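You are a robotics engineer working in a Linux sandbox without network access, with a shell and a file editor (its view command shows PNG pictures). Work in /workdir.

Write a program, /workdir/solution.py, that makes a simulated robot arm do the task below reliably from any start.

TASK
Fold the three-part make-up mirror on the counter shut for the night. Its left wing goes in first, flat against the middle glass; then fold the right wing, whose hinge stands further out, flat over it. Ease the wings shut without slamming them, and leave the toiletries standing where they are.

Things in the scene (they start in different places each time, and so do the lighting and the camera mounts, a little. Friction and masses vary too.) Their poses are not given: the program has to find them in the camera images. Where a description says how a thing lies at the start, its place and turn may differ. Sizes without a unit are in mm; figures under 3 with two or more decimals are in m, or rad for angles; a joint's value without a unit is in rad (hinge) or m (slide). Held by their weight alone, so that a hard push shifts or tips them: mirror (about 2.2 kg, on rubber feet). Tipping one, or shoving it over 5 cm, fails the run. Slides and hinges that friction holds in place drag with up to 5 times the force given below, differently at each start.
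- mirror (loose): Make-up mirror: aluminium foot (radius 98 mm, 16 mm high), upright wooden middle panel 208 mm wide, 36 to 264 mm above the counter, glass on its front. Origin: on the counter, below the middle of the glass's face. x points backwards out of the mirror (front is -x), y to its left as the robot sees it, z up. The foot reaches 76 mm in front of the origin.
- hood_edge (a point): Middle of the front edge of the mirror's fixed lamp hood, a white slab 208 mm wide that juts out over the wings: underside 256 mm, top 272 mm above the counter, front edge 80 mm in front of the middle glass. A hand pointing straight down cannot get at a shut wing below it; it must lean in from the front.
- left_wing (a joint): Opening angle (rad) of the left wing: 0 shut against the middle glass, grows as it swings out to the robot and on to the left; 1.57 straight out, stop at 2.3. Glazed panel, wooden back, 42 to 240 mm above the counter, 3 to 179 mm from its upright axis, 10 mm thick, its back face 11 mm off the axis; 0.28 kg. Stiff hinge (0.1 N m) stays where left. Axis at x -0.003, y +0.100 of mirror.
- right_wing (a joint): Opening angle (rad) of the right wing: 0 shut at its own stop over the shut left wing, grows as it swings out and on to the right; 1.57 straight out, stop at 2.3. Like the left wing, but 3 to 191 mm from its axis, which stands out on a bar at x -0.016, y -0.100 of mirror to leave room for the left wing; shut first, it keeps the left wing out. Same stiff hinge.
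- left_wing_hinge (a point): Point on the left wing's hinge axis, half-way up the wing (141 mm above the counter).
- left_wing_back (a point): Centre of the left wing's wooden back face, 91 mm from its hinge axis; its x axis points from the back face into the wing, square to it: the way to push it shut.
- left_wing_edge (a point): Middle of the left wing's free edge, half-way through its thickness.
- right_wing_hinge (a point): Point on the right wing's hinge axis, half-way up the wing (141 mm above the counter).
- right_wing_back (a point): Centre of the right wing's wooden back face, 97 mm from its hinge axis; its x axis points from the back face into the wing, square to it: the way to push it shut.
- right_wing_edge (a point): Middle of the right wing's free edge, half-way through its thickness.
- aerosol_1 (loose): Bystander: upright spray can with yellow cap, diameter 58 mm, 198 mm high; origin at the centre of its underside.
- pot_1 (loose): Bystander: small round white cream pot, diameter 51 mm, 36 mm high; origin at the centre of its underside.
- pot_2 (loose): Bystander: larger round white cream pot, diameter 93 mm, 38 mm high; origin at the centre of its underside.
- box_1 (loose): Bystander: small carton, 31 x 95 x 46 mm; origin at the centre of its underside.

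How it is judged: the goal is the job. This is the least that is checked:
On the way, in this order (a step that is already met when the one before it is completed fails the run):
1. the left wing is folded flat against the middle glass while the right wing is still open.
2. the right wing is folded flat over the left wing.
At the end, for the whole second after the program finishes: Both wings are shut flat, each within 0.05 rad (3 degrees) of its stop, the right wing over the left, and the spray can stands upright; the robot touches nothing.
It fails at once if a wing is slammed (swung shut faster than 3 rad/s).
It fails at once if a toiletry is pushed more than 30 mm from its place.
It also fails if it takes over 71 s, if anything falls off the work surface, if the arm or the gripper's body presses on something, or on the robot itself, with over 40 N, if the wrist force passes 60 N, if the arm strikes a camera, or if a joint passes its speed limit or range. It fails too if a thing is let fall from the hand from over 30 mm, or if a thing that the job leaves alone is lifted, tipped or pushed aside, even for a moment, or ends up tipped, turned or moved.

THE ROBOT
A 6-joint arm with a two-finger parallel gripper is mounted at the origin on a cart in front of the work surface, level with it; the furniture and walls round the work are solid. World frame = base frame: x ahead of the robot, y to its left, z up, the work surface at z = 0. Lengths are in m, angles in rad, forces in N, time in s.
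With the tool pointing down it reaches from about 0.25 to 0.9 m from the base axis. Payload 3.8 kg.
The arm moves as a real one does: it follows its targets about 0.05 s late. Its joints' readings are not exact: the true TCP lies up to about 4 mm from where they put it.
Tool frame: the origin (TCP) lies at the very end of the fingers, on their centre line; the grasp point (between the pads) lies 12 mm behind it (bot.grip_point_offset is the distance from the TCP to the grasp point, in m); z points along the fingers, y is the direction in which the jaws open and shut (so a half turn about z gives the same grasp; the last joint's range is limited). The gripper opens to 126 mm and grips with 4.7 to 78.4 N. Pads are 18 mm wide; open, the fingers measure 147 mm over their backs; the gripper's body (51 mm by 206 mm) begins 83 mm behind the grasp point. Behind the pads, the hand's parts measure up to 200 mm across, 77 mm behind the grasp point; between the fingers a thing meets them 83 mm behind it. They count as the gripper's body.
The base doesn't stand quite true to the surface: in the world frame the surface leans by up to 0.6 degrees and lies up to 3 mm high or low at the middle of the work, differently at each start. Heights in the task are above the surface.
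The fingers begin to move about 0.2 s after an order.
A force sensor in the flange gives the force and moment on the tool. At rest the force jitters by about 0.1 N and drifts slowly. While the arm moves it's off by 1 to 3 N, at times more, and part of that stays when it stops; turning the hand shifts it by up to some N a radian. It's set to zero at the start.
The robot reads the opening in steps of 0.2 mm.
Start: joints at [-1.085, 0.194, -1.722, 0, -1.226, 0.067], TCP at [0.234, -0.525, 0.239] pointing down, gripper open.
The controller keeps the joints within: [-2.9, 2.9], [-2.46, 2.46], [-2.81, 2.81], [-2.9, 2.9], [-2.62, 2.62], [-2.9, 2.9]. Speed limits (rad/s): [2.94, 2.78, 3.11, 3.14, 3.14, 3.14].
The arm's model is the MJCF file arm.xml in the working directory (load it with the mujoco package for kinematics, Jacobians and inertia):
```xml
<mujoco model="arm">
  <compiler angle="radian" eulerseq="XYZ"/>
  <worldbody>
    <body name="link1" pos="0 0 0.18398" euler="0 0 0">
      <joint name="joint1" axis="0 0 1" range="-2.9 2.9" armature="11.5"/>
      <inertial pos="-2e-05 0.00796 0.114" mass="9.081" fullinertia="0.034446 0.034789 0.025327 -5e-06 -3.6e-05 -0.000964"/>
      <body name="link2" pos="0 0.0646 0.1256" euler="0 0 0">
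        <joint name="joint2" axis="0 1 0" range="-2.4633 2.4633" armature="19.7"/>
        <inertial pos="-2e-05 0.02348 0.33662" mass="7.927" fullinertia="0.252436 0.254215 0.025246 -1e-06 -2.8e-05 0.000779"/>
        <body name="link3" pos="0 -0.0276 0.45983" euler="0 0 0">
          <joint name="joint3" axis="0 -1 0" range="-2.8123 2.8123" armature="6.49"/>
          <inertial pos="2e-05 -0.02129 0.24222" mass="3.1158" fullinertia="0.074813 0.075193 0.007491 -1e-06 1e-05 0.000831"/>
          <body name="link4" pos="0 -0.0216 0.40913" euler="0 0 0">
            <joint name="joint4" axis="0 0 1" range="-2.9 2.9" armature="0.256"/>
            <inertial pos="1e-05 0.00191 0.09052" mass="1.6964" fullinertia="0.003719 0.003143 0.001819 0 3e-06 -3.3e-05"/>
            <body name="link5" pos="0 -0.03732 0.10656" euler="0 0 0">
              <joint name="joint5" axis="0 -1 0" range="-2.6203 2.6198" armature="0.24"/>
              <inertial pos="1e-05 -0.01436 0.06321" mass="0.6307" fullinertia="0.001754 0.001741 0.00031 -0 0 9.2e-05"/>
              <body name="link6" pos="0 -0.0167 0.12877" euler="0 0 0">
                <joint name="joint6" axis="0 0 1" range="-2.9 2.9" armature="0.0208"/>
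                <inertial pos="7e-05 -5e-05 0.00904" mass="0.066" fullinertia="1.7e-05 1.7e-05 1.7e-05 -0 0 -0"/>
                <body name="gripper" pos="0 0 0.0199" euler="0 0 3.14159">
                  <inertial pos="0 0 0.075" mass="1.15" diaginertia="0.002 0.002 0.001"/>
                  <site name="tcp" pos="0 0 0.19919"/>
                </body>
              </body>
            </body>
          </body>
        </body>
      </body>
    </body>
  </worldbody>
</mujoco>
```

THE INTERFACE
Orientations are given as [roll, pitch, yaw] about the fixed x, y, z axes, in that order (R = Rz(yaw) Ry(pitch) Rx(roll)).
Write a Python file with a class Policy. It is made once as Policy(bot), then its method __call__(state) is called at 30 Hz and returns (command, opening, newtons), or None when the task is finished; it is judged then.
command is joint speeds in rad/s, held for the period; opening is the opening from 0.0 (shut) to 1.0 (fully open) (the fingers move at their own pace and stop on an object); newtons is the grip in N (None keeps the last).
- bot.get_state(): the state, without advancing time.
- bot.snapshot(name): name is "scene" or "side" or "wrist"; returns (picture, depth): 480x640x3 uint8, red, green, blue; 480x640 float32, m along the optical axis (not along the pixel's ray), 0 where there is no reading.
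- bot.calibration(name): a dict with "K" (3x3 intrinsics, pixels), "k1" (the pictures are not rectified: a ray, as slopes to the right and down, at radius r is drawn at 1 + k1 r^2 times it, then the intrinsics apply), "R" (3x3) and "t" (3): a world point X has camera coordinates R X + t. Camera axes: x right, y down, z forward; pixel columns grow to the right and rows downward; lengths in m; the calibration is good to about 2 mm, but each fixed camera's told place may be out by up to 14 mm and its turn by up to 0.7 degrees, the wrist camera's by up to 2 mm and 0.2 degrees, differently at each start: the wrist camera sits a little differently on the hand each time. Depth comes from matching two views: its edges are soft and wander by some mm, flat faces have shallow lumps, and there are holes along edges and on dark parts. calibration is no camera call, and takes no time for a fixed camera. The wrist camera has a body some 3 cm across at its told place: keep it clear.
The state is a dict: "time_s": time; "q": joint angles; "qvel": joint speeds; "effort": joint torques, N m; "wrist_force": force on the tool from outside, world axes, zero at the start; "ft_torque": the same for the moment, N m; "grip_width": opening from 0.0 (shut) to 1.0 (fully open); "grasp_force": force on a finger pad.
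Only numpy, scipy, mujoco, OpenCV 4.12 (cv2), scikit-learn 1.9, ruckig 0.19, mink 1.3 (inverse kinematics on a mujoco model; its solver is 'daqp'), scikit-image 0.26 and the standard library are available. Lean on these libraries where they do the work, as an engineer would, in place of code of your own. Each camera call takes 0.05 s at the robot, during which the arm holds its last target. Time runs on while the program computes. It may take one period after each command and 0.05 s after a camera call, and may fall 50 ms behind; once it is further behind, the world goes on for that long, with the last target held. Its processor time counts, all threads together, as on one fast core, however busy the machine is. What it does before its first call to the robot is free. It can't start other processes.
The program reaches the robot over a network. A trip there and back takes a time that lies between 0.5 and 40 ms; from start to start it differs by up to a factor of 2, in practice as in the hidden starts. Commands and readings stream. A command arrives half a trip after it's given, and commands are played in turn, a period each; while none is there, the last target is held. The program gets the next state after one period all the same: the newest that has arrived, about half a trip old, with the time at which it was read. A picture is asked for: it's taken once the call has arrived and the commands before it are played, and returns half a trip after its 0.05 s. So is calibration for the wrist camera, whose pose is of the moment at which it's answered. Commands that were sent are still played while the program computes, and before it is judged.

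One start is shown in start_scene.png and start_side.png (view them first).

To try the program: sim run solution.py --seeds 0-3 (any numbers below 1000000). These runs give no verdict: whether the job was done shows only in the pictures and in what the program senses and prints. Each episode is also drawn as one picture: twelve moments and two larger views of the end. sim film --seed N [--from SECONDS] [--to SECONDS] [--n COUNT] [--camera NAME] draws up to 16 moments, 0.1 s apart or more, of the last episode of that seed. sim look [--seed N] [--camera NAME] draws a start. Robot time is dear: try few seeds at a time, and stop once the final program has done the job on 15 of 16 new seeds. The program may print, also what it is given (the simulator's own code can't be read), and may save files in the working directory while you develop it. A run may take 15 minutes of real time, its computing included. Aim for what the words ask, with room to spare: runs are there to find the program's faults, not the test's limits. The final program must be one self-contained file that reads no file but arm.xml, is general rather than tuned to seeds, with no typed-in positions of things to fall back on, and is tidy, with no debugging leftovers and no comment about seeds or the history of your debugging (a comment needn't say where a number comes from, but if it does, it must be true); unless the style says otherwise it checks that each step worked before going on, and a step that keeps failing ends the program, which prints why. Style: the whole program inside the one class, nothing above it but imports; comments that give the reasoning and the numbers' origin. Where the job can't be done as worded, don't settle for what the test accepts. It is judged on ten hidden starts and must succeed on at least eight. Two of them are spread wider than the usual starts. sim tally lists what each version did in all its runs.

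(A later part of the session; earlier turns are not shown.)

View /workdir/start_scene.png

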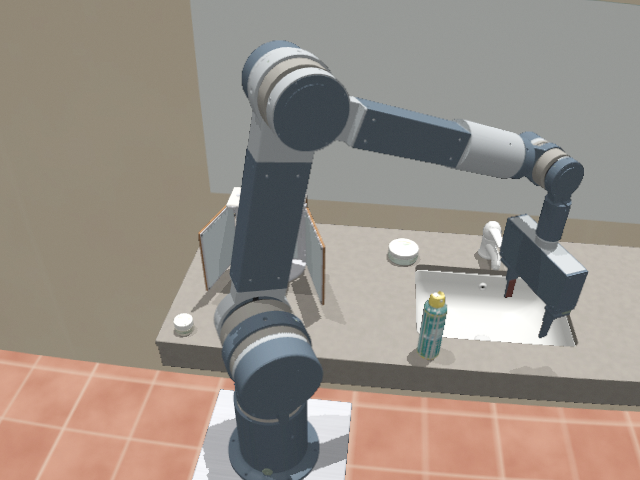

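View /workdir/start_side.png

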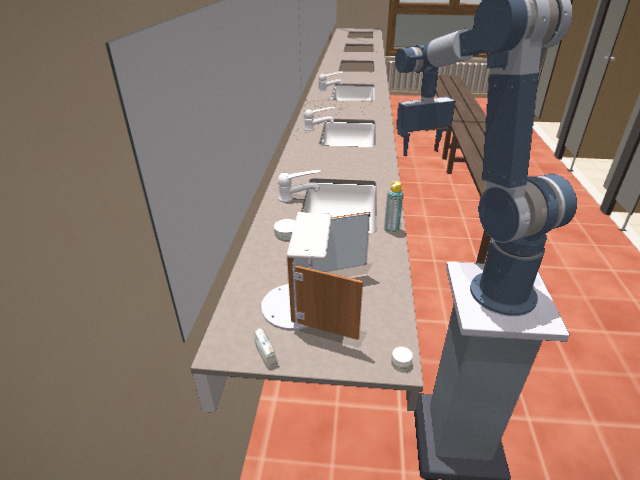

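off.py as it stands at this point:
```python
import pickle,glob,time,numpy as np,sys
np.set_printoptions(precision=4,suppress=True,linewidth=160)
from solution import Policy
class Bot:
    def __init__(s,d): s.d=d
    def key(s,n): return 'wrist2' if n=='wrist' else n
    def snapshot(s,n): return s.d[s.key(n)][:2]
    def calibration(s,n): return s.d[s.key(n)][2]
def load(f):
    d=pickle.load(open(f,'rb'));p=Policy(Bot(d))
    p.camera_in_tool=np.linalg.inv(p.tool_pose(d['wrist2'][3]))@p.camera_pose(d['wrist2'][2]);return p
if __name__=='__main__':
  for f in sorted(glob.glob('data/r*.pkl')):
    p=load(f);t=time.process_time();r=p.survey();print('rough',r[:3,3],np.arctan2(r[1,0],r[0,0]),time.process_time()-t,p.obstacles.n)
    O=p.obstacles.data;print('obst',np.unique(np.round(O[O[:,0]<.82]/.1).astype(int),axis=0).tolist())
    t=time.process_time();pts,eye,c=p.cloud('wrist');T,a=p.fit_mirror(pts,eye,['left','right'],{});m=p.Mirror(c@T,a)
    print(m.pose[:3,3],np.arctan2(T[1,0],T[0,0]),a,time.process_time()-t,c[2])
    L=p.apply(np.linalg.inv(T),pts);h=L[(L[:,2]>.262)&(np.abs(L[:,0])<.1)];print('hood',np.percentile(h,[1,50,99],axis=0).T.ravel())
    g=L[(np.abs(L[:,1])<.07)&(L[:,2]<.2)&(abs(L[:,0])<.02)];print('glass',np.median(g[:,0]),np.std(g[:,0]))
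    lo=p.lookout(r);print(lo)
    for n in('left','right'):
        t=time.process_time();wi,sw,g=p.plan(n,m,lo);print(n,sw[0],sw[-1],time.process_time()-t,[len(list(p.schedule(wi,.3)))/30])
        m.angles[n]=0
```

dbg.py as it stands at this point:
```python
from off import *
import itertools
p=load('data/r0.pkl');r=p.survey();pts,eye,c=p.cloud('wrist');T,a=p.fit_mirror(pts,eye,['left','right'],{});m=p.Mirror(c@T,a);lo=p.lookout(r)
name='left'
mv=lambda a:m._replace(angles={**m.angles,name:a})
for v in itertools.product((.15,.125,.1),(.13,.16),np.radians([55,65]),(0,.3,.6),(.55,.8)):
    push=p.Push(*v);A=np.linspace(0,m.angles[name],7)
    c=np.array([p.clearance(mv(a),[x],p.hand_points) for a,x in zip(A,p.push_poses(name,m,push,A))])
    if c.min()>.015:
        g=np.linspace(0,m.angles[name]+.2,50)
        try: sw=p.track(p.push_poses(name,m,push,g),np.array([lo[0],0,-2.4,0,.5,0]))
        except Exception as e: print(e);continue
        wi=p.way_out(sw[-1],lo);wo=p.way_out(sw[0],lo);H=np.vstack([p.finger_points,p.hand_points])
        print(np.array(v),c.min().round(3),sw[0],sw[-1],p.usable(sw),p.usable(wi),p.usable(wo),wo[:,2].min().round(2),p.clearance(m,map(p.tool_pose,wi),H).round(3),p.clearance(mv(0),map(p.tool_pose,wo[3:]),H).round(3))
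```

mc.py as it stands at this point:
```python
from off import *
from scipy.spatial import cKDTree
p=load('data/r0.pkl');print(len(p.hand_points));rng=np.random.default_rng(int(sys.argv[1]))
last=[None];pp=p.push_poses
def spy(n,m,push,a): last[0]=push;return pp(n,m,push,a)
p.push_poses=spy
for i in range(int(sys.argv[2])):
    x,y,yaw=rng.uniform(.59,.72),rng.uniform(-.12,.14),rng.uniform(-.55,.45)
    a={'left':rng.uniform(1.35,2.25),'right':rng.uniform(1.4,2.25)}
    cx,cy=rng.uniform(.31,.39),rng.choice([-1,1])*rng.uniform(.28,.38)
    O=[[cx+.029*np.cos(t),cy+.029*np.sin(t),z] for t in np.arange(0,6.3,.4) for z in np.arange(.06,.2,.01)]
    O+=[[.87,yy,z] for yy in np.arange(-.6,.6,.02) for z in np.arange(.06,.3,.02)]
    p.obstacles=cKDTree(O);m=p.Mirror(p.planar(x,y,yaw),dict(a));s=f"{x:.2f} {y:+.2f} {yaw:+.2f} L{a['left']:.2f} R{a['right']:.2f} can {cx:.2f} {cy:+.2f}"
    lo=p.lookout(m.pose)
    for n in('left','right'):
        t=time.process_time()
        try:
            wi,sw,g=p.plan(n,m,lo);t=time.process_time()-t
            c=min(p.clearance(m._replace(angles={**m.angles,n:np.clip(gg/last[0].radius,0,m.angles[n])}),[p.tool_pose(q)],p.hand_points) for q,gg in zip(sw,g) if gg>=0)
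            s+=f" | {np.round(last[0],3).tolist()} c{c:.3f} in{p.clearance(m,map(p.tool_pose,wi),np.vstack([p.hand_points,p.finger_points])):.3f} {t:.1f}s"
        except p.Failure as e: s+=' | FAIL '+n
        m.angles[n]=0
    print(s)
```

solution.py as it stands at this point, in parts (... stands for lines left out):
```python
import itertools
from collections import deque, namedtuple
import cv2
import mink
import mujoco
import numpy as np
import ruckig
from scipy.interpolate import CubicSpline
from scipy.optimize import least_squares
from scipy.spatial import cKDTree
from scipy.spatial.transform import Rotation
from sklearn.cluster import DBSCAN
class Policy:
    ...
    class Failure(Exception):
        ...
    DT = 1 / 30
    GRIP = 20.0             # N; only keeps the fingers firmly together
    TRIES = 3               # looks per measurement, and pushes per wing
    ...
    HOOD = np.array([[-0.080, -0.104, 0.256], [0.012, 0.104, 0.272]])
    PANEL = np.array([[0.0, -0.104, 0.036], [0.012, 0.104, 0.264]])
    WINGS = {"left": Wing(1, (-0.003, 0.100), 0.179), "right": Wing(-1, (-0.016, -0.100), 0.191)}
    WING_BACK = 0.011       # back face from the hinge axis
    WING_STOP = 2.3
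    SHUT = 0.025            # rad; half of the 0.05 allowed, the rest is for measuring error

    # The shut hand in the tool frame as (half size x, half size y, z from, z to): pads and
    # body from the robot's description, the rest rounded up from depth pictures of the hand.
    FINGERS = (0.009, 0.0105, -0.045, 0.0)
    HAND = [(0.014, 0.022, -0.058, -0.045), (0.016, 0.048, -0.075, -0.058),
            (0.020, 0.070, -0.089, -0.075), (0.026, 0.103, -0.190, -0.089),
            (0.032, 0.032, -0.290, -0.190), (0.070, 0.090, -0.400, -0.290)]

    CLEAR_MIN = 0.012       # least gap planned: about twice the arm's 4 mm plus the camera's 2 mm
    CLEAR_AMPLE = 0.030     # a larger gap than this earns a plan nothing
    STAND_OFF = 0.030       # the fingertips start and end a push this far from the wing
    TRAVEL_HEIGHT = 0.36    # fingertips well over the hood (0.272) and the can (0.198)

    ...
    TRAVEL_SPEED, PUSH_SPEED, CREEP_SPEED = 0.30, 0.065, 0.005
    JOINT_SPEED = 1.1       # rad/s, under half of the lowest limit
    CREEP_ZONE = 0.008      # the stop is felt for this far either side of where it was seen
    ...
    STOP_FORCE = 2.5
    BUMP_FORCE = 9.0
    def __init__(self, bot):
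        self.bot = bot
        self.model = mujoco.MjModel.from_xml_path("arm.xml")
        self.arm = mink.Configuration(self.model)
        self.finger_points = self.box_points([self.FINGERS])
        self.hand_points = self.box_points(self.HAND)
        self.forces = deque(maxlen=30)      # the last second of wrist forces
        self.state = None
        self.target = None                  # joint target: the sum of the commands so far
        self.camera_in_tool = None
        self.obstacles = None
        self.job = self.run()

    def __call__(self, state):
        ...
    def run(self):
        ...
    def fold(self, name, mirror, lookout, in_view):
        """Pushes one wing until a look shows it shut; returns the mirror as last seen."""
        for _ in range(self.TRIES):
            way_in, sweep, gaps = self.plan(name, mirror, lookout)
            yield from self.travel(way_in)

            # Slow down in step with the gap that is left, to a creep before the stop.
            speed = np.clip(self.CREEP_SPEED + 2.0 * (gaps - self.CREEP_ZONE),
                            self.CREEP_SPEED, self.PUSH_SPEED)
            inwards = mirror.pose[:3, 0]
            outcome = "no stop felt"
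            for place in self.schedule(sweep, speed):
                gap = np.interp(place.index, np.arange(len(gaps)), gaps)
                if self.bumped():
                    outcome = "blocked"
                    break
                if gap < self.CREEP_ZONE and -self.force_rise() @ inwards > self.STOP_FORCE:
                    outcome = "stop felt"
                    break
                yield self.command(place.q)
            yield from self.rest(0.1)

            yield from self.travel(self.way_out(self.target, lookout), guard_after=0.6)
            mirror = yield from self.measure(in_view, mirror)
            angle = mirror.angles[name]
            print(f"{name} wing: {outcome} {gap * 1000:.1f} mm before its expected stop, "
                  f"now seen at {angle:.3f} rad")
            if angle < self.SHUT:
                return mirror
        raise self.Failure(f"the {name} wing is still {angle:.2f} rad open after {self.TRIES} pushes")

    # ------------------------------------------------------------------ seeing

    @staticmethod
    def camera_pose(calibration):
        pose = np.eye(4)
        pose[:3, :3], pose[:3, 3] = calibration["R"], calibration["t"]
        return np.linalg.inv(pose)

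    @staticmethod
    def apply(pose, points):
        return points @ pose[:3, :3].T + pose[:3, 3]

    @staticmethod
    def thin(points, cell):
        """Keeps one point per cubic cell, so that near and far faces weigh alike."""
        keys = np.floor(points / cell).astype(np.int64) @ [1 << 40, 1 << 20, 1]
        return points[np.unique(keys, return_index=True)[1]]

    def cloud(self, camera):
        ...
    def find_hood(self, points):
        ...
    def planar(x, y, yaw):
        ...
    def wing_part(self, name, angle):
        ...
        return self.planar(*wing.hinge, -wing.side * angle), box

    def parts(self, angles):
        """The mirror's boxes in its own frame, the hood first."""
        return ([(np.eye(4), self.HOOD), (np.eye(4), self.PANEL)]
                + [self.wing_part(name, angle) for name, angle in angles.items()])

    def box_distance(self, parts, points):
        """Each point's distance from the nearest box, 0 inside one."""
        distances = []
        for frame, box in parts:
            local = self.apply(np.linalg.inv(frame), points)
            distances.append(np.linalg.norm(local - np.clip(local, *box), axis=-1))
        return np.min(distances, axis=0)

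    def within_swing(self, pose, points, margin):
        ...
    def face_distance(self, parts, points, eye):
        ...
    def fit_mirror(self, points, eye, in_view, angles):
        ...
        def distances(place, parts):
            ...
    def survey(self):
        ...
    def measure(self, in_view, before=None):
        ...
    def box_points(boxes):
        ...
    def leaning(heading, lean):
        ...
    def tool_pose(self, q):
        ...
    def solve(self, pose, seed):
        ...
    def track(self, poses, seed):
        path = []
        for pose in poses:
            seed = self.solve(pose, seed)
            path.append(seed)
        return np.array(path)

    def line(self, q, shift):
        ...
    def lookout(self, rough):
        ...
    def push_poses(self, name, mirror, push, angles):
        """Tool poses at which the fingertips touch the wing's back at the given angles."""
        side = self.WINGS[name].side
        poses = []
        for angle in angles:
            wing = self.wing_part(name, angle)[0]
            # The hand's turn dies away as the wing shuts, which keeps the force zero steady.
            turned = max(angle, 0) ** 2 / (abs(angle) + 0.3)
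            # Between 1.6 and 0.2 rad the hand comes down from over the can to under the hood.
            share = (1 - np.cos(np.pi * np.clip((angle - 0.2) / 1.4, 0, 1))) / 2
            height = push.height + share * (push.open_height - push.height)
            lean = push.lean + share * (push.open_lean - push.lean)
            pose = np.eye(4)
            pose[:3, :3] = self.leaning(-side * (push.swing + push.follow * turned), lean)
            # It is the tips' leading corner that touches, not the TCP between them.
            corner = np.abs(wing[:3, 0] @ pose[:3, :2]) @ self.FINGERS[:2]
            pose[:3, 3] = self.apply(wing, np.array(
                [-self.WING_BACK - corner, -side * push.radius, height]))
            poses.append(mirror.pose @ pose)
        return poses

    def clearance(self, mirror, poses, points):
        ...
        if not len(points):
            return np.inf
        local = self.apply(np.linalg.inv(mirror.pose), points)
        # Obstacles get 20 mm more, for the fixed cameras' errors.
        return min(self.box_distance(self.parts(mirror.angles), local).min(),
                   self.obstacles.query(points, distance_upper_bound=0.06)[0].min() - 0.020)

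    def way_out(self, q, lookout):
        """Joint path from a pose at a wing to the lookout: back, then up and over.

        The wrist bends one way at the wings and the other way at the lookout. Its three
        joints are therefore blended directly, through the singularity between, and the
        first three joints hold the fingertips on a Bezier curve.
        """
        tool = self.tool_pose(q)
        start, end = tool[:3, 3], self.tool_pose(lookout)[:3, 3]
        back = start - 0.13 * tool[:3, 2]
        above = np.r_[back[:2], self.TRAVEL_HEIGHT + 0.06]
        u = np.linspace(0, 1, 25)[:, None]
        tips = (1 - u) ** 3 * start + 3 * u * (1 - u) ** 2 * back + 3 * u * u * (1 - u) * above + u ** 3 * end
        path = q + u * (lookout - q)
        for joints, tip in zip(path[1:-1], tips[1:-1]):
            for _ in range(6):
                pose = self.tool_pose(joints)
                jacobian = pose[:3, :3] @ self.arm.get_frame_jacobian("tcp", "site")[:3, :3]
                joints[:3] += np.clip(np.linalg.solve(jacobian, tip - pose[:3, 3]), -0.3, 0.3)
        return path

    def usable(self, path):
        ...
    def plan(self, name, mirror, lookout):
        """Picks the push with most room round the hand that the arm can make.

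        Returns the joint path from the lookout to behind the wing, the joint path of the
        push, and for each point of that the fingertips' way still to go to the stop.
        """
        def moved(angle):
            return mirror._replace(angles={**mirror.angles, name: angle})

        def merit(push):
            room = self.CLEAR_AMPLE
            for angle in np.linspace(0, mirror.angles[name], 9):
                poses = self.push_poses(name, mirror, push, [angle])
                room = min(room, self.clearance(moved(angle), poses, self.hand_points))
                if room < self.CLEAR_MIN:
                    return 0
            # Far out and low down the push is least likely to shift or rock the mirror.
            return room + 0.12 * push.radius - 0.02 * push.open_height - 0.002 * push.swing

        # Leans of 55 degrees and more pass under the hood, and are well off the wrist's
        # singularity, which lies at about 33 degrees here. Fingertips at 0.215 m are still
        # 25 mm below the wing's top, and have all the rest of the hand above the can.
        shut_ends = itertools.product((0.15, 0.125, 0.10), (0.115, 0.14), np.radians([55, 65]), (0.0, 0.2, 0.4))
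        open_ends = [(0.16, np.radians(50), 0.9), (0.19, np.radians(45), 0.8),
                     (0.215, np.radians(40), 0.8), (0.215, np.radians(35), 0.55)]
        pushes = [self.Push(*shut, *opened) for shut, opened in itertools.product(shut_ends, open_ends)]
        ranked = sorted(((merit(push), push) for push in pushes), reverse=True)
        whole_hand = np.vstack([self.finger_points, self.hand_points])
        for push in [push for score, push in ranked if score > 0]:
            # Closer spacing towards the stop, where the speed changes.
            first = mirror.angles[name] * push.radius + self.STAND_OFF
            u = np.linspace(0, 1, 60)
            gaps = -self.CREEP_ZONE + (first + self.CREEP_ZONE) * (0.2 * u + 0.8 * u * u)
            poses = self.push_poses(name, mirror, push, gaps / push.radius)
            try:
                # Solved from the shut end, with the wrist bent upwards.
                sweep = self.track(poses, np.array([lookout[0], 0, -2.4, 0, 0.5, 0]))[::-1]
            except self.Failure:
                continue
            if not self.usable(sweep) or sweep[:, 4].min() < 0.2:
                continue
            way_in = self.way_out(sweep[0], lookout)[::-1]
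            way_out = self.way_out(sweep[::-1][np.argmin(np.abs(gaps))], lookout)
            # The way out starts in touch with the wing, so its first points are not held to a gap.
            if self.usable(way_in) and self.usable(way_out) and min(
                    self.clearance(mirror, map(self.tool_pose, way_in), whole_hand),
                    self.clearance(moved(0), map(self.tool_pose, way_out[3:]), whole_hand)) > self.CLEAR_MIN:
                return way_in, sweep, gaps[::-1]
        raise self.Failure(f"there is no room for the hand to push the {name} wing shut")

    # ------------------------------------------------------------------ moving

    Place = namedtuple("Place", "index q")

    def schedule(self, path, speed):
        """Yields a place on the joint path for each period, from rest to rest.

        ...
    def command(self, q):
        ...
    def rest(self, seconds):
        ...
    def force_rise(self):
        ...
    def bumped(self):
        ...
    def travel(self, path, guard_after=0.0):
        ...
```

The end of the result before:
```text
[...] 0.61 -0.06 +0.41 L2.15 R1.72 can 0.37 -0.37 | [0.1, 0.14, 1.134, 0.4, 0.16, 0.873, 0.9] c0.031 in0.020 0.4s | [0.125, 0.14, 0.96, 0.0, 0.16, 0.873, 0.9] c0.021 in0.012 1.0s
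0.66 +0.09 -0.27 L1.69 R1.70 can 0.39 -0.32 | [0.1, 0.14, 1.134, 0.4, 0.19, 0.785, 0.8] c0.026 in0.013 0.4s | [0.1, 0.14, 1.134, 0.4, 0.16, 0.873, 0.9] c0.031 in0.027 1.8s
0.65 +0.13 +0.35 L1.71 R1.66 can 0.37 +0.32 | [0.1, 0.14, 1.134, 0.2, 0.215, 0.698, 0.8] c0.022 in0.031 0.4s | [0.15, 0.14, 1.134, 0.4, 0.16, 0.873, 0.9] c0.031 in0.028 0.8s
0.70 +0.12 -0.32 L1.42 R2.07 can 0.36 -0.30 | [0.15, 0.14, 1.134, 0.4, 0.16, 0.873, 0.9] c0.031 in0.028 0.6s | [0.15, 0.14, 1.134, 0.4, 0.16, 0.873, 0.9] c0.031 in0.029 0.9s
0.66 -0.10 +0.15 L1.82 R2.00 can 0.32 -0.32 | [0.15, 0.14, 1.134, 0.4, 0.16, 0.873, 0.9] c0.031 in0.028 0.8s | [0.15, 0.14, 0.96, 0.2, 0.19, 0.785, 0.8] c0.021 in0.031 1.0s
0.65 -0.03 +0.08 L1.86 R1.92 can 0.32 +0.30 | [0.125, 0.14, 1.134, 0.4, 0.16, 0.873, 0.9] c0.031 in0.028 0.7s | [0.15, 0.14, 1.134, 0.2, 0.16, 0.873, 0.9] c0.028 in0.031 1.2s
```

```bash
cd /workdir; cat > dbg.py <<'E'
from off import *
from scipy.spatial import cKDTree
from collections import Counter
p=load('data/r0.pkl')
tr=p.track;us=p.usable;C=Counter()
def track(*a):
    try: r=tr(*a)
    except Exception: C['ik']+=1;raise
    C['tried']+=1
    if r[:,4].min()<.2:C['q5']+=1
    return r
def usable(path):
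    for j in range(6):
        if np.abs(path[:,j]).max()>p.model.jnt_range[j,1]-.08:C[f'lim{j+1}_{len(path)}']+=1
    if np.abs(np.diff(path,axis=0)).max()>.3:C[f'jump{len(path)}']+=1
    return us(path)
p.track=track;p.usable=usable
for x,y,yaw,L,R,cx,cy in [(.66,.13,-.41,2.2,1.67,.34,-.32),(.62,.1,-.49,2.09,1.54,.34,-.31),(.63,.02,-.33,1.44,1.43,.37,.37),(.69,.11,-.45,2.11,1.73,.35,-.35),(.63,.11,-.27,1.86,1.74,.36,-.3),(.59,.06,.37,2.09,2.15,.36,-.36)]:
    O=[[cx+.029*np.cos(t),cy+.029*np.sin(t),z] for t in np.arange(0,6.3,.4) for z in np.arange(.06,.2,.01)]
    O+=[[.87,yy,z] for yy in np.arange(-.6,.6,.02) for z in np.arange(.06,.3,.02)]
    p.obstacles=cKDTree(O);m=p.Mirror(p.planar(x,y,yaw),dict(left=L,right=R));lo=p.lookout(m.pose)
    for n in('left','right'):
        C.clear()
        try: wi,sw,g=p.plan(n,m,lo);r='ok'
        except p.Failure: r='FAIL'
        print(n,r,dict(C),lo);m.angles[n]=0
E
OMP_NUM_THREADS=1 python dbg.py
```

```text
left FAIL {'ik': 22, 'tried': 12} [ 0.7435 -0.5755 -2.2765 -0.5487 -1.0508  1.034 ]
right FAIL {'tried': 89, 'lim3_25': 53, 'lim3_60': 2, 'jump60': 35, 'q5': 24, 'ik': 46} [ 0.7435 -0.5755 -2.2765 -0.5487 -1.0508  1.034 ]
left FAIL {'ik': 8, 'tried': 4} [ 0.8343 -0.6665 -2.3232 -0.5829 -1.1671  1.1464]
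right FAIL {'tried': 70, 'lim3_60': 33, 'q5': 24, 'jump60': 36, 'ik': 68, 'lim3_25': 18, 'jump25': 5} [ 0.8343 -0.6665 -2.3232 -0.5829 -1.1671  1.1464]
left FAIL {'tried': 8} [ 0.5048 -0.7719 -2.3531 -0.4322 -1.0634  0.7698]
right FAIL {'tried': 128, 'lim3_25': 87, 'lim3_60': 26, 'q5': 18, 'jump60': 24, 'ik': 7} [ 0.5048 -0.7719 -2.3531 -0.4322 -1.0634  0.7698]
left FAIL {'tried': 12, 'ik': 12} [ 0.6626 -0.5098 -2.2405 -0.5424 -1.0034  1.0098]
right ok {'tried': 21, 'lim3_25': 16, 'jump60': 4, 'q5': 2} [ 0.6626 -0.5098 -2.2405 -0.5424 -1.0034  1.0098]
left ok {'tried': 24, 'lim4_60': 7} [ 0.6895 -0.721  -2.3375 -0.4802 -1.0687  0.8738]
right FAIL {'tried': 110, 'lim3_25': 76, 'lim3_60': 14, 'jump60': 25, 'q5': 17, 'ik': 18} [ 0.6895 -0.721  -2.3375 -0.4802 -1.0687  0.8738]
left ok {'tried': 1} [-0.167  -0.8425 -2.3064  0.2697 -1.0868 -0.4558]
right ok {'ik': 49, 'tried': 50, 'lim3_60': 3, 'lim4_60': 24, 'lim3_25': 24} [-0.167  -0.8425 -2.3064  0.2697 -1.0868 -0.4558]
```

```bash
cd /workdir; python - <<'E'
s=open('solution.py').read()
a=s.index("    def way_out(");b=s.index("    # ------------------------------------------------------------------ moving")
s=s[:a]+'''    def in_range(self, path):
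        """Whether a joint path is smooth and stays 0.08 rad inside the joints' ranges."""
        return (np.all(np.abs(path) < self.model.jnt_range[:, 1] - 0.08)
                and np.abs(np.diff(path, axis=0)).max() < 0.3)

    def ways_out(self, q, lookout):
        """Joint paths in range from a pose at a wing to the lookout: back, then up and over.

        The wrist bends one way at the wings and the other way at the lookout. Its three
        joints are therefore blended directly, through the singularity between, and the
        first three joints hold the fingertips on a Bezier curve. Backing far gives room at
        the hood, but can fold the elbow to its limit; unbending the wrist early spares it.
        """
        tool = self.tool_pose(q)
        start, end = tool[:3, 3], self.tool_pose(lookout)[:3, 3]
        u = np.linspace(0, 1, 25)[:, None]
        for distance, early in ((0.14, 0.0), (0.14, 0.5), (0.11, 0.5), (0.14, 1.0), (0.11, 1.0)):
            back = start - distance * tool[:3, 2]
            above = np.r_[back[:2], self.TRAVEL_HEIGHT + 0.06]
            tips = ((1 - u) ** 3 * start + 3 * u * (1 - u) ** 2 * back
                    + 3 * u * u * (1 - u) * above + u ** 3 * end)
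            path = q + (u + early * u * (1 - u)) * (lookout - q)
            for joints, tip in zip(path[1:-1], tips[1:-1]):
                for _ in range(5):
                    pose = self.tool_pose(joints)
                    jacobian = pose[:3, :3] @ self.arm.get_frame_jacobian("tcp", "site")[:3, :3]
                    joints[:3] += np.clip(np.linalg.solve(jacobian, tip - pose[:3, 3]), -0.3, 0.3)
            if self.in_range(path):
                yield path

    def way_out(self, mirror, q, lookout):
        """The way out with most room. It may start in touch with a wing, so its first
        three points (some 40 mm) are not held to a gap."""
        points = np.vstack([self.finger_points, self.hand_points])
        best, most = None, self.CLEAR_MIN
        for path in self.ways_out(q, lookout):
            room = self.clearance(mirror, map(self.tool_pose, path[3:]), points)
            if room > most:
                best, most = path, room
            if most > 0.02:
                break
        if best is None:
            raise self.Failure("there is no clear way between the wing and the lookout")
        return best

    def ranked_pushes(self, name, mirror):
        """The pushes that leave room round the hand, best first."""
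        def merit(push):
            room = self.CLEAR_AMPLE
            for angle in np.linspace(0, mirror.angles[name], 10):
                poses = self.push_poses(name, mirror, push, [angle])
                room = min(room, self.clearance(self.moved(mirror, name, angle), poses, self.hand_points))
                if room < self.CLEAR_MIN:
                    return 0
            # Far out and low down the push is least likely to shift or rock the mirror.
            return room + 0.12 * push.radius - 0.02 * push.open_height - 0.002 * push.swing

        # Leans of 55 degrees and more pass under the hood, and are well off the wrist's
        # singularity, which lies at about 33 degrees here. Fingertips at 0.215 m are still
        # 25 mm below the wing's top, and have all the rest of the hand above the can.
        shut_ends = itertools.product((0.15, 0.125, 0.10), [(0.14, 65), (0.14, 55), (0.115, 58)],
                                      (0.0, 0.2, 0.4, 0.6))
        open_ends = [(0.16, 58, 0.85), (0.19, 45, 0.8), (0.215, 58, 0.65), (0.215, 38, 0.7), (0.215, 38, 0.35)]
        pushes = [self.Push(radius, height, np.radians(lean), swing, open_height, np.radians(open_lean), follow)
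                  for (radius, (height, lean), swing), (open_height, open_lean, follow)
                  in itertools.product(shut_ends, open_ends)]
        return [push for score, push in sorted(zip(map(merit, pushes), pushes), reverse=True) if score > 0]

    def plan(self, name, mirror, lookout):
        """Picks the best push that the arm can make.

        Returns the joint path from the lookout to behind the wing, the joint path of the
        push, and for each point of that the fingertips' way still to go to the stop.
        """
        hopeless = set()        # shut ends that the arm cannot reach or cannot leave
        for push in self.ranked_pushes(name, mirror):
            if push[:4] in hopeless:
                continue
            try:
                # Seeded with the elbow up and the wrist bent up and towards the hand's heading.
                shut = self.push_poses(name, mirror, push, [0])[0]
                wrist = shut[:3, 3] - 0.348 * shut[:3, 2]      # joint 5's place, from arm.xml
                bearing = np.arctan2(wrist[1], wrist[0])
                aside = bearing - np.arctan2(shut[1, 2], shut[0, 2])
                q = self.solve(shut, np.array([bearing, 0.1, -2.3, aside, 0.6, -aside]))
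                self.way_out(self.moved(mirror, name, 0), q, lookout)
            except self.Failure:
                hopeless.add(push[:4])
                continue
            # Closer spacing towards the stop, where the speed changes.
            first = mirror.angles[name] * push.radius + self.STAND_OFF
            u = np.linspace(0, 1, 50)
            gaps = -self.CREEP_ZONE + (first + self.CREEP_ZONE) * (0.2 * u + 0.8 * u * u)
            try:
                sweep = self.track(self.push_poses(name, mirror, push, gaps / push.radius), q)[::-1]
                return self.way_out(mirror, sweep[0], lookout)[::-1], sweep, gaps[::-1]
            except self.Failure:
                continue
        raise self.Failure(f"there is no room for the hand to push the {name} wing shut")

'''+s[b:]
s=s.replace('''        path = []
        for pose in poses:
            seed = self.solve(pose, seed)
            path.append(seed)
        return np.array(path)
''','''        """Joint path through the poses; it must keep 0.2 rad off the wrist's singularity."""
        path = [seed]
        for pose in poses:
            path.append(self.solve(pose, path[-1]))
            if not self.in_range(path[-2:]) or abs(path[-1][4]) < 0.2:
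                raise self.Failure("the arm cannot follow a path")
        return np.array(path[1:])
''')
s=s.replace('''    def box_distance(''','''    @staticmethod
    def moved(mirror, name, angle):
        return mirror._replace(angles={**mirror.angles, name: angle})

    def box_distance(''')
s=s.replace('''            yield from self.travel(self.way_out(self.target, lookout), guard_after=0.6)
''','''            pushed = self.moved(mirror, name, np.clip(gap / radius, 0, mirror.angles[name]))
            yield from self.travel(self.way_out(pushed, self.target, lookout), guard_after=0.6)
''')
s=s.replace("way_in, sweep, gaps = self.plan","way_in, sweep, gaps, radius = self.plan")
s=s.replace("sweep, gaps[::-1]\n","sweep, gaps[::-1], push.radius\n")
s=s.replace('''push, and for each point of that the fingertips' way still to go to the stop.''','''push, for each point of that the fingertips' way still to go to the stop, and their
        distance from the hinge.''')
s=s.replace('''    FINGERS = (0.009, 0.0105, -0.045, 0.0)
    HAND = [(0.014, 0.022, -0.058, -0.045), (0.016, 0.048, -0.075, -0.058),
            (0.020, 0.070, -0.089, -0.075), (0.026, 0.103, -0.190, -0.089),
''','''    FINGERS = [(0.009, 0.0105, -0.045, 0.0), (0.014, 0.022, -0.058, -0.045)]
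    HAND = [(0.016, 0.048, -0.075, -0.058), (0.020, 0.070, -0.089, -0.075), (0.026, 0.103, -0.190, -0.089),
''').replace("self.box_points([self.FINGERS])","self.box_points(self.FINGERS)").replace("self.FINGERS[:2]","self.FINGERS[0][:2]")
open('solution.py','w').write(s)
E
sed -i 's/wi,sw,g=p.plan/wi,sw,g,_=p.plan/' mc.py off.py
export OMP_NUM_THREADS=1; for i in 1 2 3 4; do python mc.py $i 14 > mc$i.txt & done; wait; cat mc?.txt
```

```text
790
0.66 +0.13 -0.41 L2.20 R1.67 can 0.34 -0.32 | FAIL left | [0.1, 0.14, 1.134, 0.6, 0.16, 1.012, 0.85] c0.020 in0.026 5.9s
0.66 -0.11 +0.20 L1.83 R1.68 can 0.37 +0.31 | [0.1, 0.14, 1.134, 0.4, 0.16, 1.012, 0.85] c0.031 in0.029 0.5s | [0.15, 0.14, 1.134, 0.0, 0.16, 1.012, 0.85] c0.031 in0.031 1.1s
0.65 -0.09 -0.15 L1.53 R1.62 can 0.37 -0.33 | [0.1, 0.14, 1.134, 0.4, 0.16, 1.012, 0.85] c0.031 in0.028 0.6s | [0.15, 0.14, 1.134, 0.2, 0.215, 1.012, 0.65] c0.029 in0.029 1.2s
0.72 +0.13 +0.17 L1.84 R1.64 can 0.32 -0.38 | [0.1, 0.14, 1.134, 0.4, 0.16, 1.012, 0.85] c0.031 in0.019 0.5s | [0.15, 0.14, 1.134, 0.0, 0.16, 1.012, 0.85] c0.031 in0.031 1.5s
0.66 -0.09 +0.07 L2.05 R1.92 can 0.38 -0.33 | [0.125, 0.14, 1.134, 0.4, 0.16, 1.012, 0.85] c0.031 in0.030 1.2s | [0.15, 0.115, 1.012, 0.2, 0.215, 0.663, 0.7] c0.023 in0.030 0.7s
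0.65 -0.10 +0.09 L2.12 R1.90 can 0.33 -0.36 | [0.125, 0.14, 1.134, 0.4, 0.16, 1.012, 0.85] c0.031 in0.028 0.9s | [0.15, 0.14, 0.96, 0.2, 0.215, 1.012, 0.65] c0.031 in0.031 0.8s
0.66 +0.01 +0.20 L1.48 R2.10 can 0.36 +0.30 | [0.15, 0.14, 1.134, 0.4, 0.215, 1.012, 0.65] c0.032 in0.031 1.0s | [0.15, 0.14, 1.134, 0.2, 0.16, 1.012, 0.85] c0.008 in0.008 1.3s
0.69 -0.07 -0.47 L2.12 R2.13 can 0.38 +0.33 | [0.15, 0.14, 1.134, 0.4, 0.215, 0.663, 0.35] c0.027 in0.029 0.8s | [0.15, 0.14, 1.134, 0.2, 0.16, 1.012, 0.85] c0.035 in0.031 1.6s
0.63 -0.12 +0.10 L2.00 R2.11 can 0.33 -0.34 | [0.15, 0.14, 1.134, 0.4, 0.16, 1.012, 0.85] c0.032 in0.031 1.0s | [0.15, 0.14, 0.96, 0.2, 0.215, 0.663, 0.7] c0.026 in0.030 0.8s
0.69 +0.13 -0.40 L1.78 R2.16 can 0.34 -0.34 | [0.15, 0.14, 1.134, 0.4, 0.215, 1.012, 0.65] c0.031 in0.026 1.2s | [0.15, 0.14, 1.134, 0.2, 0.16, 1.012, 0.85] c0.035 in0.031 1.3s
0.59 +0.06 +0.37 L2.09 R2.15 can 0.36 -0.36 | [0.15, 0.14, 1.134, 0.4, 0.16, 1.012, 0.85] c0.032 in0.031 1.1s | [0.15, 0.14, 1.134, 0.2, 0.215, 1.012, 0.65] c0.031 in0.030 1.1s
0.62 +0.10 -0.49 L2.09 R1.54 can 0.34 -0.31 | FAIL left | FAIL right
0.68 -0.07 -0.15 L1.36 R1.62 can 0.34 +0.34 | [0.1, 0.14, 1.134, 0.4, 0.16, 1.012, 0.85] c0.032 in0.027 0.5s | [0.15, 0.14, 1.134, 0.0, 0.16, 1.012, 0.85] c0.031 in0.031 1.3s
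0.64 +0.07 +0.10 L1.74 R2.14 can 0.36 -0.36 | [0.15, 0.14, 1.134, 0.4, 0.16, 1.012, 0.85] c0.031 in0.030 1.1s | [0.15, 0.14, 1.134, 0.2, 0.16, 1.012, 0.85] c0.034 in0.031 1.2s
790
0.62 -0.04 +0.26 L1.43 R1.91 can 0.37 +0.29 | [0.125, 0.14, 1.134, 0.4, 0.19, 0.785, 0.8] c0.028 in0.030 1.0s | [0.15, 0.14, 1.134, 0.0, 0.16, 1.012, 0.85] c0.030 in0.031 1.4s
0.63 +0.05 +0.01 L1.49 R1.77 can 0.36 -0.32 | [0.125, 0.14, 1.134, 0.4, 0.16, 1.012, 0.85] c0.030 in0.028 0.7s | [0.15, 0.14, 1.134, 0.4, 0.19, 0.785, 0.8] c0.031 in0.031 1.1s
0.67 +0.13 +0.13 L1.70 R1.56 can 0.34 +0.37 | [0.1, 0.14, 0.96, 0.4, 0.19, 0.785, 0.8] c0.018 in0.030 0.5s | [0.15, 0.14, 1.134, 0.0, 0.16, 1.012, 0.85] c0.032 in0.031 1.3s
0.69 -0.04 +0.37 L1.77 R1.99 can 0.32 +0.29 | [0.15, 0.14, 1.134, 0.4, 0.16, 1.012, 0.85] c0.030 in0.030 1.0s | [0.15, 0.14, 1.134, 0.0, 0.16, 1.012, 0.85] c-0.012 in-0.012 1.1s
0.62 +0.11 +0.13 L2.11 R1.95 can 0.34 +0.34 | [0.15, 0.14, 1.134, 0.4, 0.215, 0.663, 0.35] c0.026 in0.029 0.6s | [0.15, 0.14, 0.96, 0.0, 0.16, 1.012, 0.85] c0.030 in0.031 1.4s
0.70 -0.01 +0.34 L1.90 R2.10 can 0.35 +0.35 | [0.15, 0.14, 1.134, 0.4, 0.16, 1.012, 0.85] c0.032 in0.030 1.1s | [0.15, 0.14, 1.134, 0.2, 0.215, 1.012, 0.65] c0.024 in0.024 1.2s
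0.63 +0.02 -0.33 L1.44 R1.43 can 0.37 +0.37 | FAIL left | FAIL right
0.70 -0.02 +0.42 L1.88 R2.05 can 0.34 -0.30 | [0.15, 0.14, 1.134, 0.4, 0.16, 1.012, 0.85] c0.032 in0.030 1.0s | [0.15, 0.14, 0.96, 0.2, 0.215, 1.012, 0.65] c0.012 in0.012 1.0s
0.61 -0.07 +0.05 L1.45 R1.42 can 0.38 -0.33 | [0.1, 0.14, 1.134, 0.6, 0.16, 1.012, 0.85] c0.019 in0.026 0.5s | [0.15, 0.14, 1.134, 0.2, 0.19, 0.785, 0.8] c0.020 in0.020 1.2s
0.65 +0.04 -0.05 L2.19 R2.04 can 0.36 -0.34 | [0.15, 0.14, 1.134, 0.4, 0.16, 1.012, 0.85] c-0.003 in-0.003 1.0s | [0.15, 0.14, 1.134, 0.2, 0.16, 1.012, 0.85] c0.029 in0.021 1.2s
0.66 +0.13 -0.32 L1.97 R1.87 can 0.31 +0.37 | [0.1, 0.14, 0.96, 0.2, 0.215, 0.663, 0.7] c0.023 in0.020 0.6s | [0.1, 0.14, 1.134, 0.2, 0.16, 1.012, 0.85] c0.032 in0.031 2.3s
0.69 -0.12 -0.25 L1.36 R2.10 can 0.32 -0.29 | [0.15, 0.14, 1.134, 0.4, 0.16, 1.012, 0.85] c0.031 in0.028 1.0s | [0.15, 0.14, 0.96, 0.2, 0.215, 1.012, 0.65] c0.028 in0.030 1.0s
0.72 -0.00 -0.23 L1.39 R1.73 can 0.34 +0.28 | [0.125, 0.14, 1.134, 0.4, 0.19, 0.785, 0.8] c0.026 in0.029 0.8s | [0.15, 0.14, 0.96, 0.0, 0.16, 1.012, 0.85] c0.031 in0.031 1.4s
0.61 -0.07 -0.11 L1.62 R1.92 can 0.33 +0.37 | [0.125, 0.14, 1.134, 0.4, 0.16, 1.012, 0.85] c0.031 in0.029 1.0s | [0.15, 0.14, 1.134, 0.2, 0.16, 1.012, 0.85] c0.036 in0.031 1.4s
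790
0.60 -0.06 +0.25 L1.87 R1.48 can 0.34 +0.30 | [0.1, 0.14, 1.134, 0.4, 0.19, 0.785, 0.8] c0.023 in0.030 0.5s | [0.15, 0.14, 1.134, 0.0, 0.16, 1.012, 0.85] c0.033 in0.031 1.8s
0.69 -0.09 -0.16 L1.82 R1.77 can 0.36 -0.35 | [0.125, 0.14, 1.134, 0.4, 0.16, 1.012, 0.85] c-0.000 in-0.000 0.8s | [0.15, 0.14, 1.134, 0.2, 0.215, 1.012, 0.65] c0.034 in0.031 1.2s
0.71 -0.05 +0.10 L1.98 R1.65 can 0.31 -0.31 | [0.1, 0.14, 1.134, 0.4, 0.16, 1.012, 0.85] c-0.002 in-0.002 0.6s | [0.15, 0.14, 0.96, 0.0, 0.16, 1.012, 0.85] c0.031 in0.031 1.2s
0.63 +0.11 +0.04 L1.77 R2.06 can 0.31 +0.35 | [0.15, 0.115, 1.012, 0.4, 0.215, 0.663, 0.35] c0.025 in0.030 0.6s | [0.15, 0.14, 1.134, 0.2, 0.16, 1.012, 0.85] c0.036 in0.031 1.1s
0.64 -0.10 +0.11 L2.19 R1.58 can 0.36 -0.35 | [0.1, 0.14, 1.134, 0.4, 0.16, 1.012, 0.85] c0.013 in0.013 0.6s | [0.15, 0.14, 0.96, 0.2, 0.215, 1.012, 0.65] c0.021 in0.021 0.8s
0.68 -0.06 +0.28 L1.94 R1.98 can 0.38 -0.32 | [0.15, 0.14, 1.134, 0.4, 0.16, 1.012, 0.85] c0.029 in0.030 1.1s | [0.15, 0.14, 0.96, 0.2, 0.215, 1.012, 0.65] c0.031 in0.030 0.5s
0.69 +0.11 -0.45 L2.11 R1.73 can 0.35 -0.35 | [0.1, 0.14, 1.134, 0.6, 0.215, 0.663, 0.35] c0.006 in0.006 0.9s | [0.1, 0.14, 1.134, 0.2, 0.16, 1.012, 0.85] c0.034 in0.032 3.1s
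0.63 +0.11 -0.27 L1.86 R1.74 can 0.36 -0.30 | [0.1, 0.14, 1.134, 0.4, 0.215, 0.663, 0.7] c0.018 in0.024 1.6s | [0.1, 0.14, 1.134, 0.4, 0.16, 1.012, 0.85] c0.032 in0.019 3.4s
0.61 +0.07 +0.20 L1.86 R2.18 can 0.33 -0.30 | [0.15, 0.14, 1.134, 0.4, 0.16, 1.012, 0.85] c0.031 in0.030 1.1s | [0.15, 0.14, 0.96, 0.2, 0.16, 1.012, 0.85] c0.018 in0.018 1.4s
0.72 +0.04 +0.06 L2.22 R2.07 can 0.37 +0.29 | [0.15, 0.115, 1.012, 0.4, 0.19, 0.785, 0.8] c0.025 in0.031 0.9s | [0.15, 0.14, 1.134, 0.2, 0.16, 1.012, 0.85] c0.027 in0.027 1.5s
0.64 -0.10 -0.36 L1.54 R2.13 can 0.32 -0.33 | [0.15, 0.14, 1.134, 0.4, 0.16, 1.012, 0.85] c0.032 in0.029 1.2s | [0.15, 0.14, 1.134, 0.4, 0.215, 0.663, 0.7] c0.029 in0.031 1.1s
0.70 +0.13 +0.16 L1.54 R1.86 can 0.37 -0.29 | [0.125, 0.14, 1.134, 0.4, 0.16, 1.012, 0.85] c0.031 in0.029 0.8s | [0.15, 0.14, 1.134, 0.0, 0.16, 1.012, 0.85] c0.030 in0.031 1.2s
0.68 -0.02 +0.04 L1.95 R1.97 can 0.35 -0.30 | [0.15, 0.14, 1.134, 0.4, 0.16, 1.012, 0.85] c0.028 in0.030 1.0s | [0.15, 0.14, 0.96, 0.2, 0.215, 1.012, 0.65] c0.031 in0.031 1.0s
0.65 -0.09 -0.07 L1.83 R2.06 can 0.34 +0.28 | [0.15, 0.14, 1.134, 0.4, 0.215, 1.012, 0.65] c0.031 in0.031 0.9s | [0.15, 0.14, 1.134, 0.2, 0.16, 1.012, 0.85] c0.036 in0.031 1.2s
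790
0.71 +0.01 +0.43 L1.42 R1.92 can 0.34 +0.30 | [0.125, 0.14, 1.134, 0.4, 0.16, 1.012, 0.85] c0.032 in0.028 1.0s | [0.15, 0.14, 1.134, 0.0, 0.16, 1.012, 0.85] c-0.014 in-0.014 1.2s
0.70 +0.02 +0.35 L1.78 R1.77 can 0.37 +0.38 | [0.125, 0.14, 1.134, 0.4, 0.16, 1.012, 0.85] c0.030 in0.029 0.6s | [0.15, 0.14, 1.134, 0.0, 0.16, 1.012, 0.85] c0.031 in0.031 1.1s
0.64 +0.13 +0.38 L1.51 R1.92 can 0.37 -0.35 | [0.125, 0.14, 1.134, 0.4, 0.16, 1.012, 0.85] c0.031 in0.028 0.9s | [0.15, 0.14, 1.134, 0.0, 0.16, 1.012, 0.85] c0.030 in0.031 1.2s
0.61 +0.01 -0.06 L1.80 R2.21 can 0.34 +0.30 | [0.15, 0.14, 1.134, 0.4, 0.215, 0.663, 0.35] c0.028 in0.030 0.9s | [0.15, 0.14, 0.96, 0.2, 0.16, 1.012, 0.85] c0.030 in0.031 1.1s
0.66 +0.05 +0.39 L1.87 R1.63 can 0.38 -0.35 | [0.1, 0.14, 1.134, 0.4, 0.16, 1.012, 0.85] c0.031 in0.029 0.6s | [0.15, 0.14, 0.96, 0.0, 0.16, 1.012, 0.85] c0.031 in0.020 1.3s
0.65 -0.06 +0.14 L2.04 R1.56 can 0.35 -0.32 | [0.1, 0.14, 1.134, 0.4, 0.16, 1.012, 0.85] c0.032 in0.021 0.5s | [0.15, 0.14, 0.96, 0.2, 0.215, 1.012, 0.65] c0.026 in0.023 0.8s
0.61 -0.06 +0.41 L2.15 R1.72 can 0.37 -0.37 | [0.1, 0.14, 1.134, 0.4, 0.16, 1.012, 0.85] c0.032 in0.022 0.7s | [0.15, 0.14, 0.96, 0.0, 0.215, 1.012, 0.65] c0.028 in0.020 1.1s
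0.66 +0.09 -0.27 L1.69 R1.70 can 0.39 -0.32 | [0.1, 0.14, 1.134, 0.4, 0.215, 1.012, 0.65] c0.032 in0.018 1.1s | [0.1, 0.14, 1.134, 0.2, 0.16, 1.012, 0.85] c0.034 in0.032 3.1s
0.65 +0.13 +0.35 L1.71 R1.66 can 0.37 +0.32 | [0.1, 0.14, 1.134, 0.2, 0.215, 0.663, 0.7] c0.023 in0.030 0.5s | [0.15, 0.14, 1.134, 0.0, 0.16, 1.012, 0.85] c0.031 in0.031 1.3s
0.70 +0.12 -0.32 L1.42 R2.07 can 0.36 -0.30 | [0.15, 0.14, 1.134, 0.4, 0.16, 1.012, 0.85] c0.031 in0.029 1.0s | [0.15, 0.14, 1.134, 0.2, 0.16, 1.012, 0.85] c0.034 in0.031 1.2s
0.66 -0.10 +0.15 L1.82 R2.00 can 0.32 -0.32 | [0.15, 0.14, 1.134, 0.4, 0.16, 1.012, 0.85] c0.031 in0.030 1.1s | [0.15, 0.14, 0.96, 0.2, 0.215, 1.012, 0.65] c0.031 in0.030 0.7s
0.65 -0.03 +0.08 L1.86 R1.92 can 0.32 +0.30 | [0.125, 0.14, 1.134, 0.4, 0.215, 1.012, 0.65] c0.032 in0.031 1.1s | [0.15, 0.14, 1.134, 0.0, 0.16, 1.012, 0.85] c0.030 in0.031 1.4s
0.60 -0.02 -0.07 L1.45 R1.97 can 0.35 +0.34 | [0.15, 0.14, 1.134, 0.4, 0.19, 0.785, 0.8] c0.028 in0.030 1.0s | [0.15, 0.14, 0.96, 0.2, 0.16, 1.012, 0.85] c0.031 in0.031 1.4s
0.71 +0.03 -0.46 L1.48 R1.99 can 0.34 +0.36 | [0.125, 0.14, 1.134, 0.4, 0.215, 1.012, 0.65] c0.028 in0.031 0.9s | [0.15, 0.14, 1.134, 0.2, 0.16, 1.012, 0.85] c0.036 in0.031 1.3s
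```

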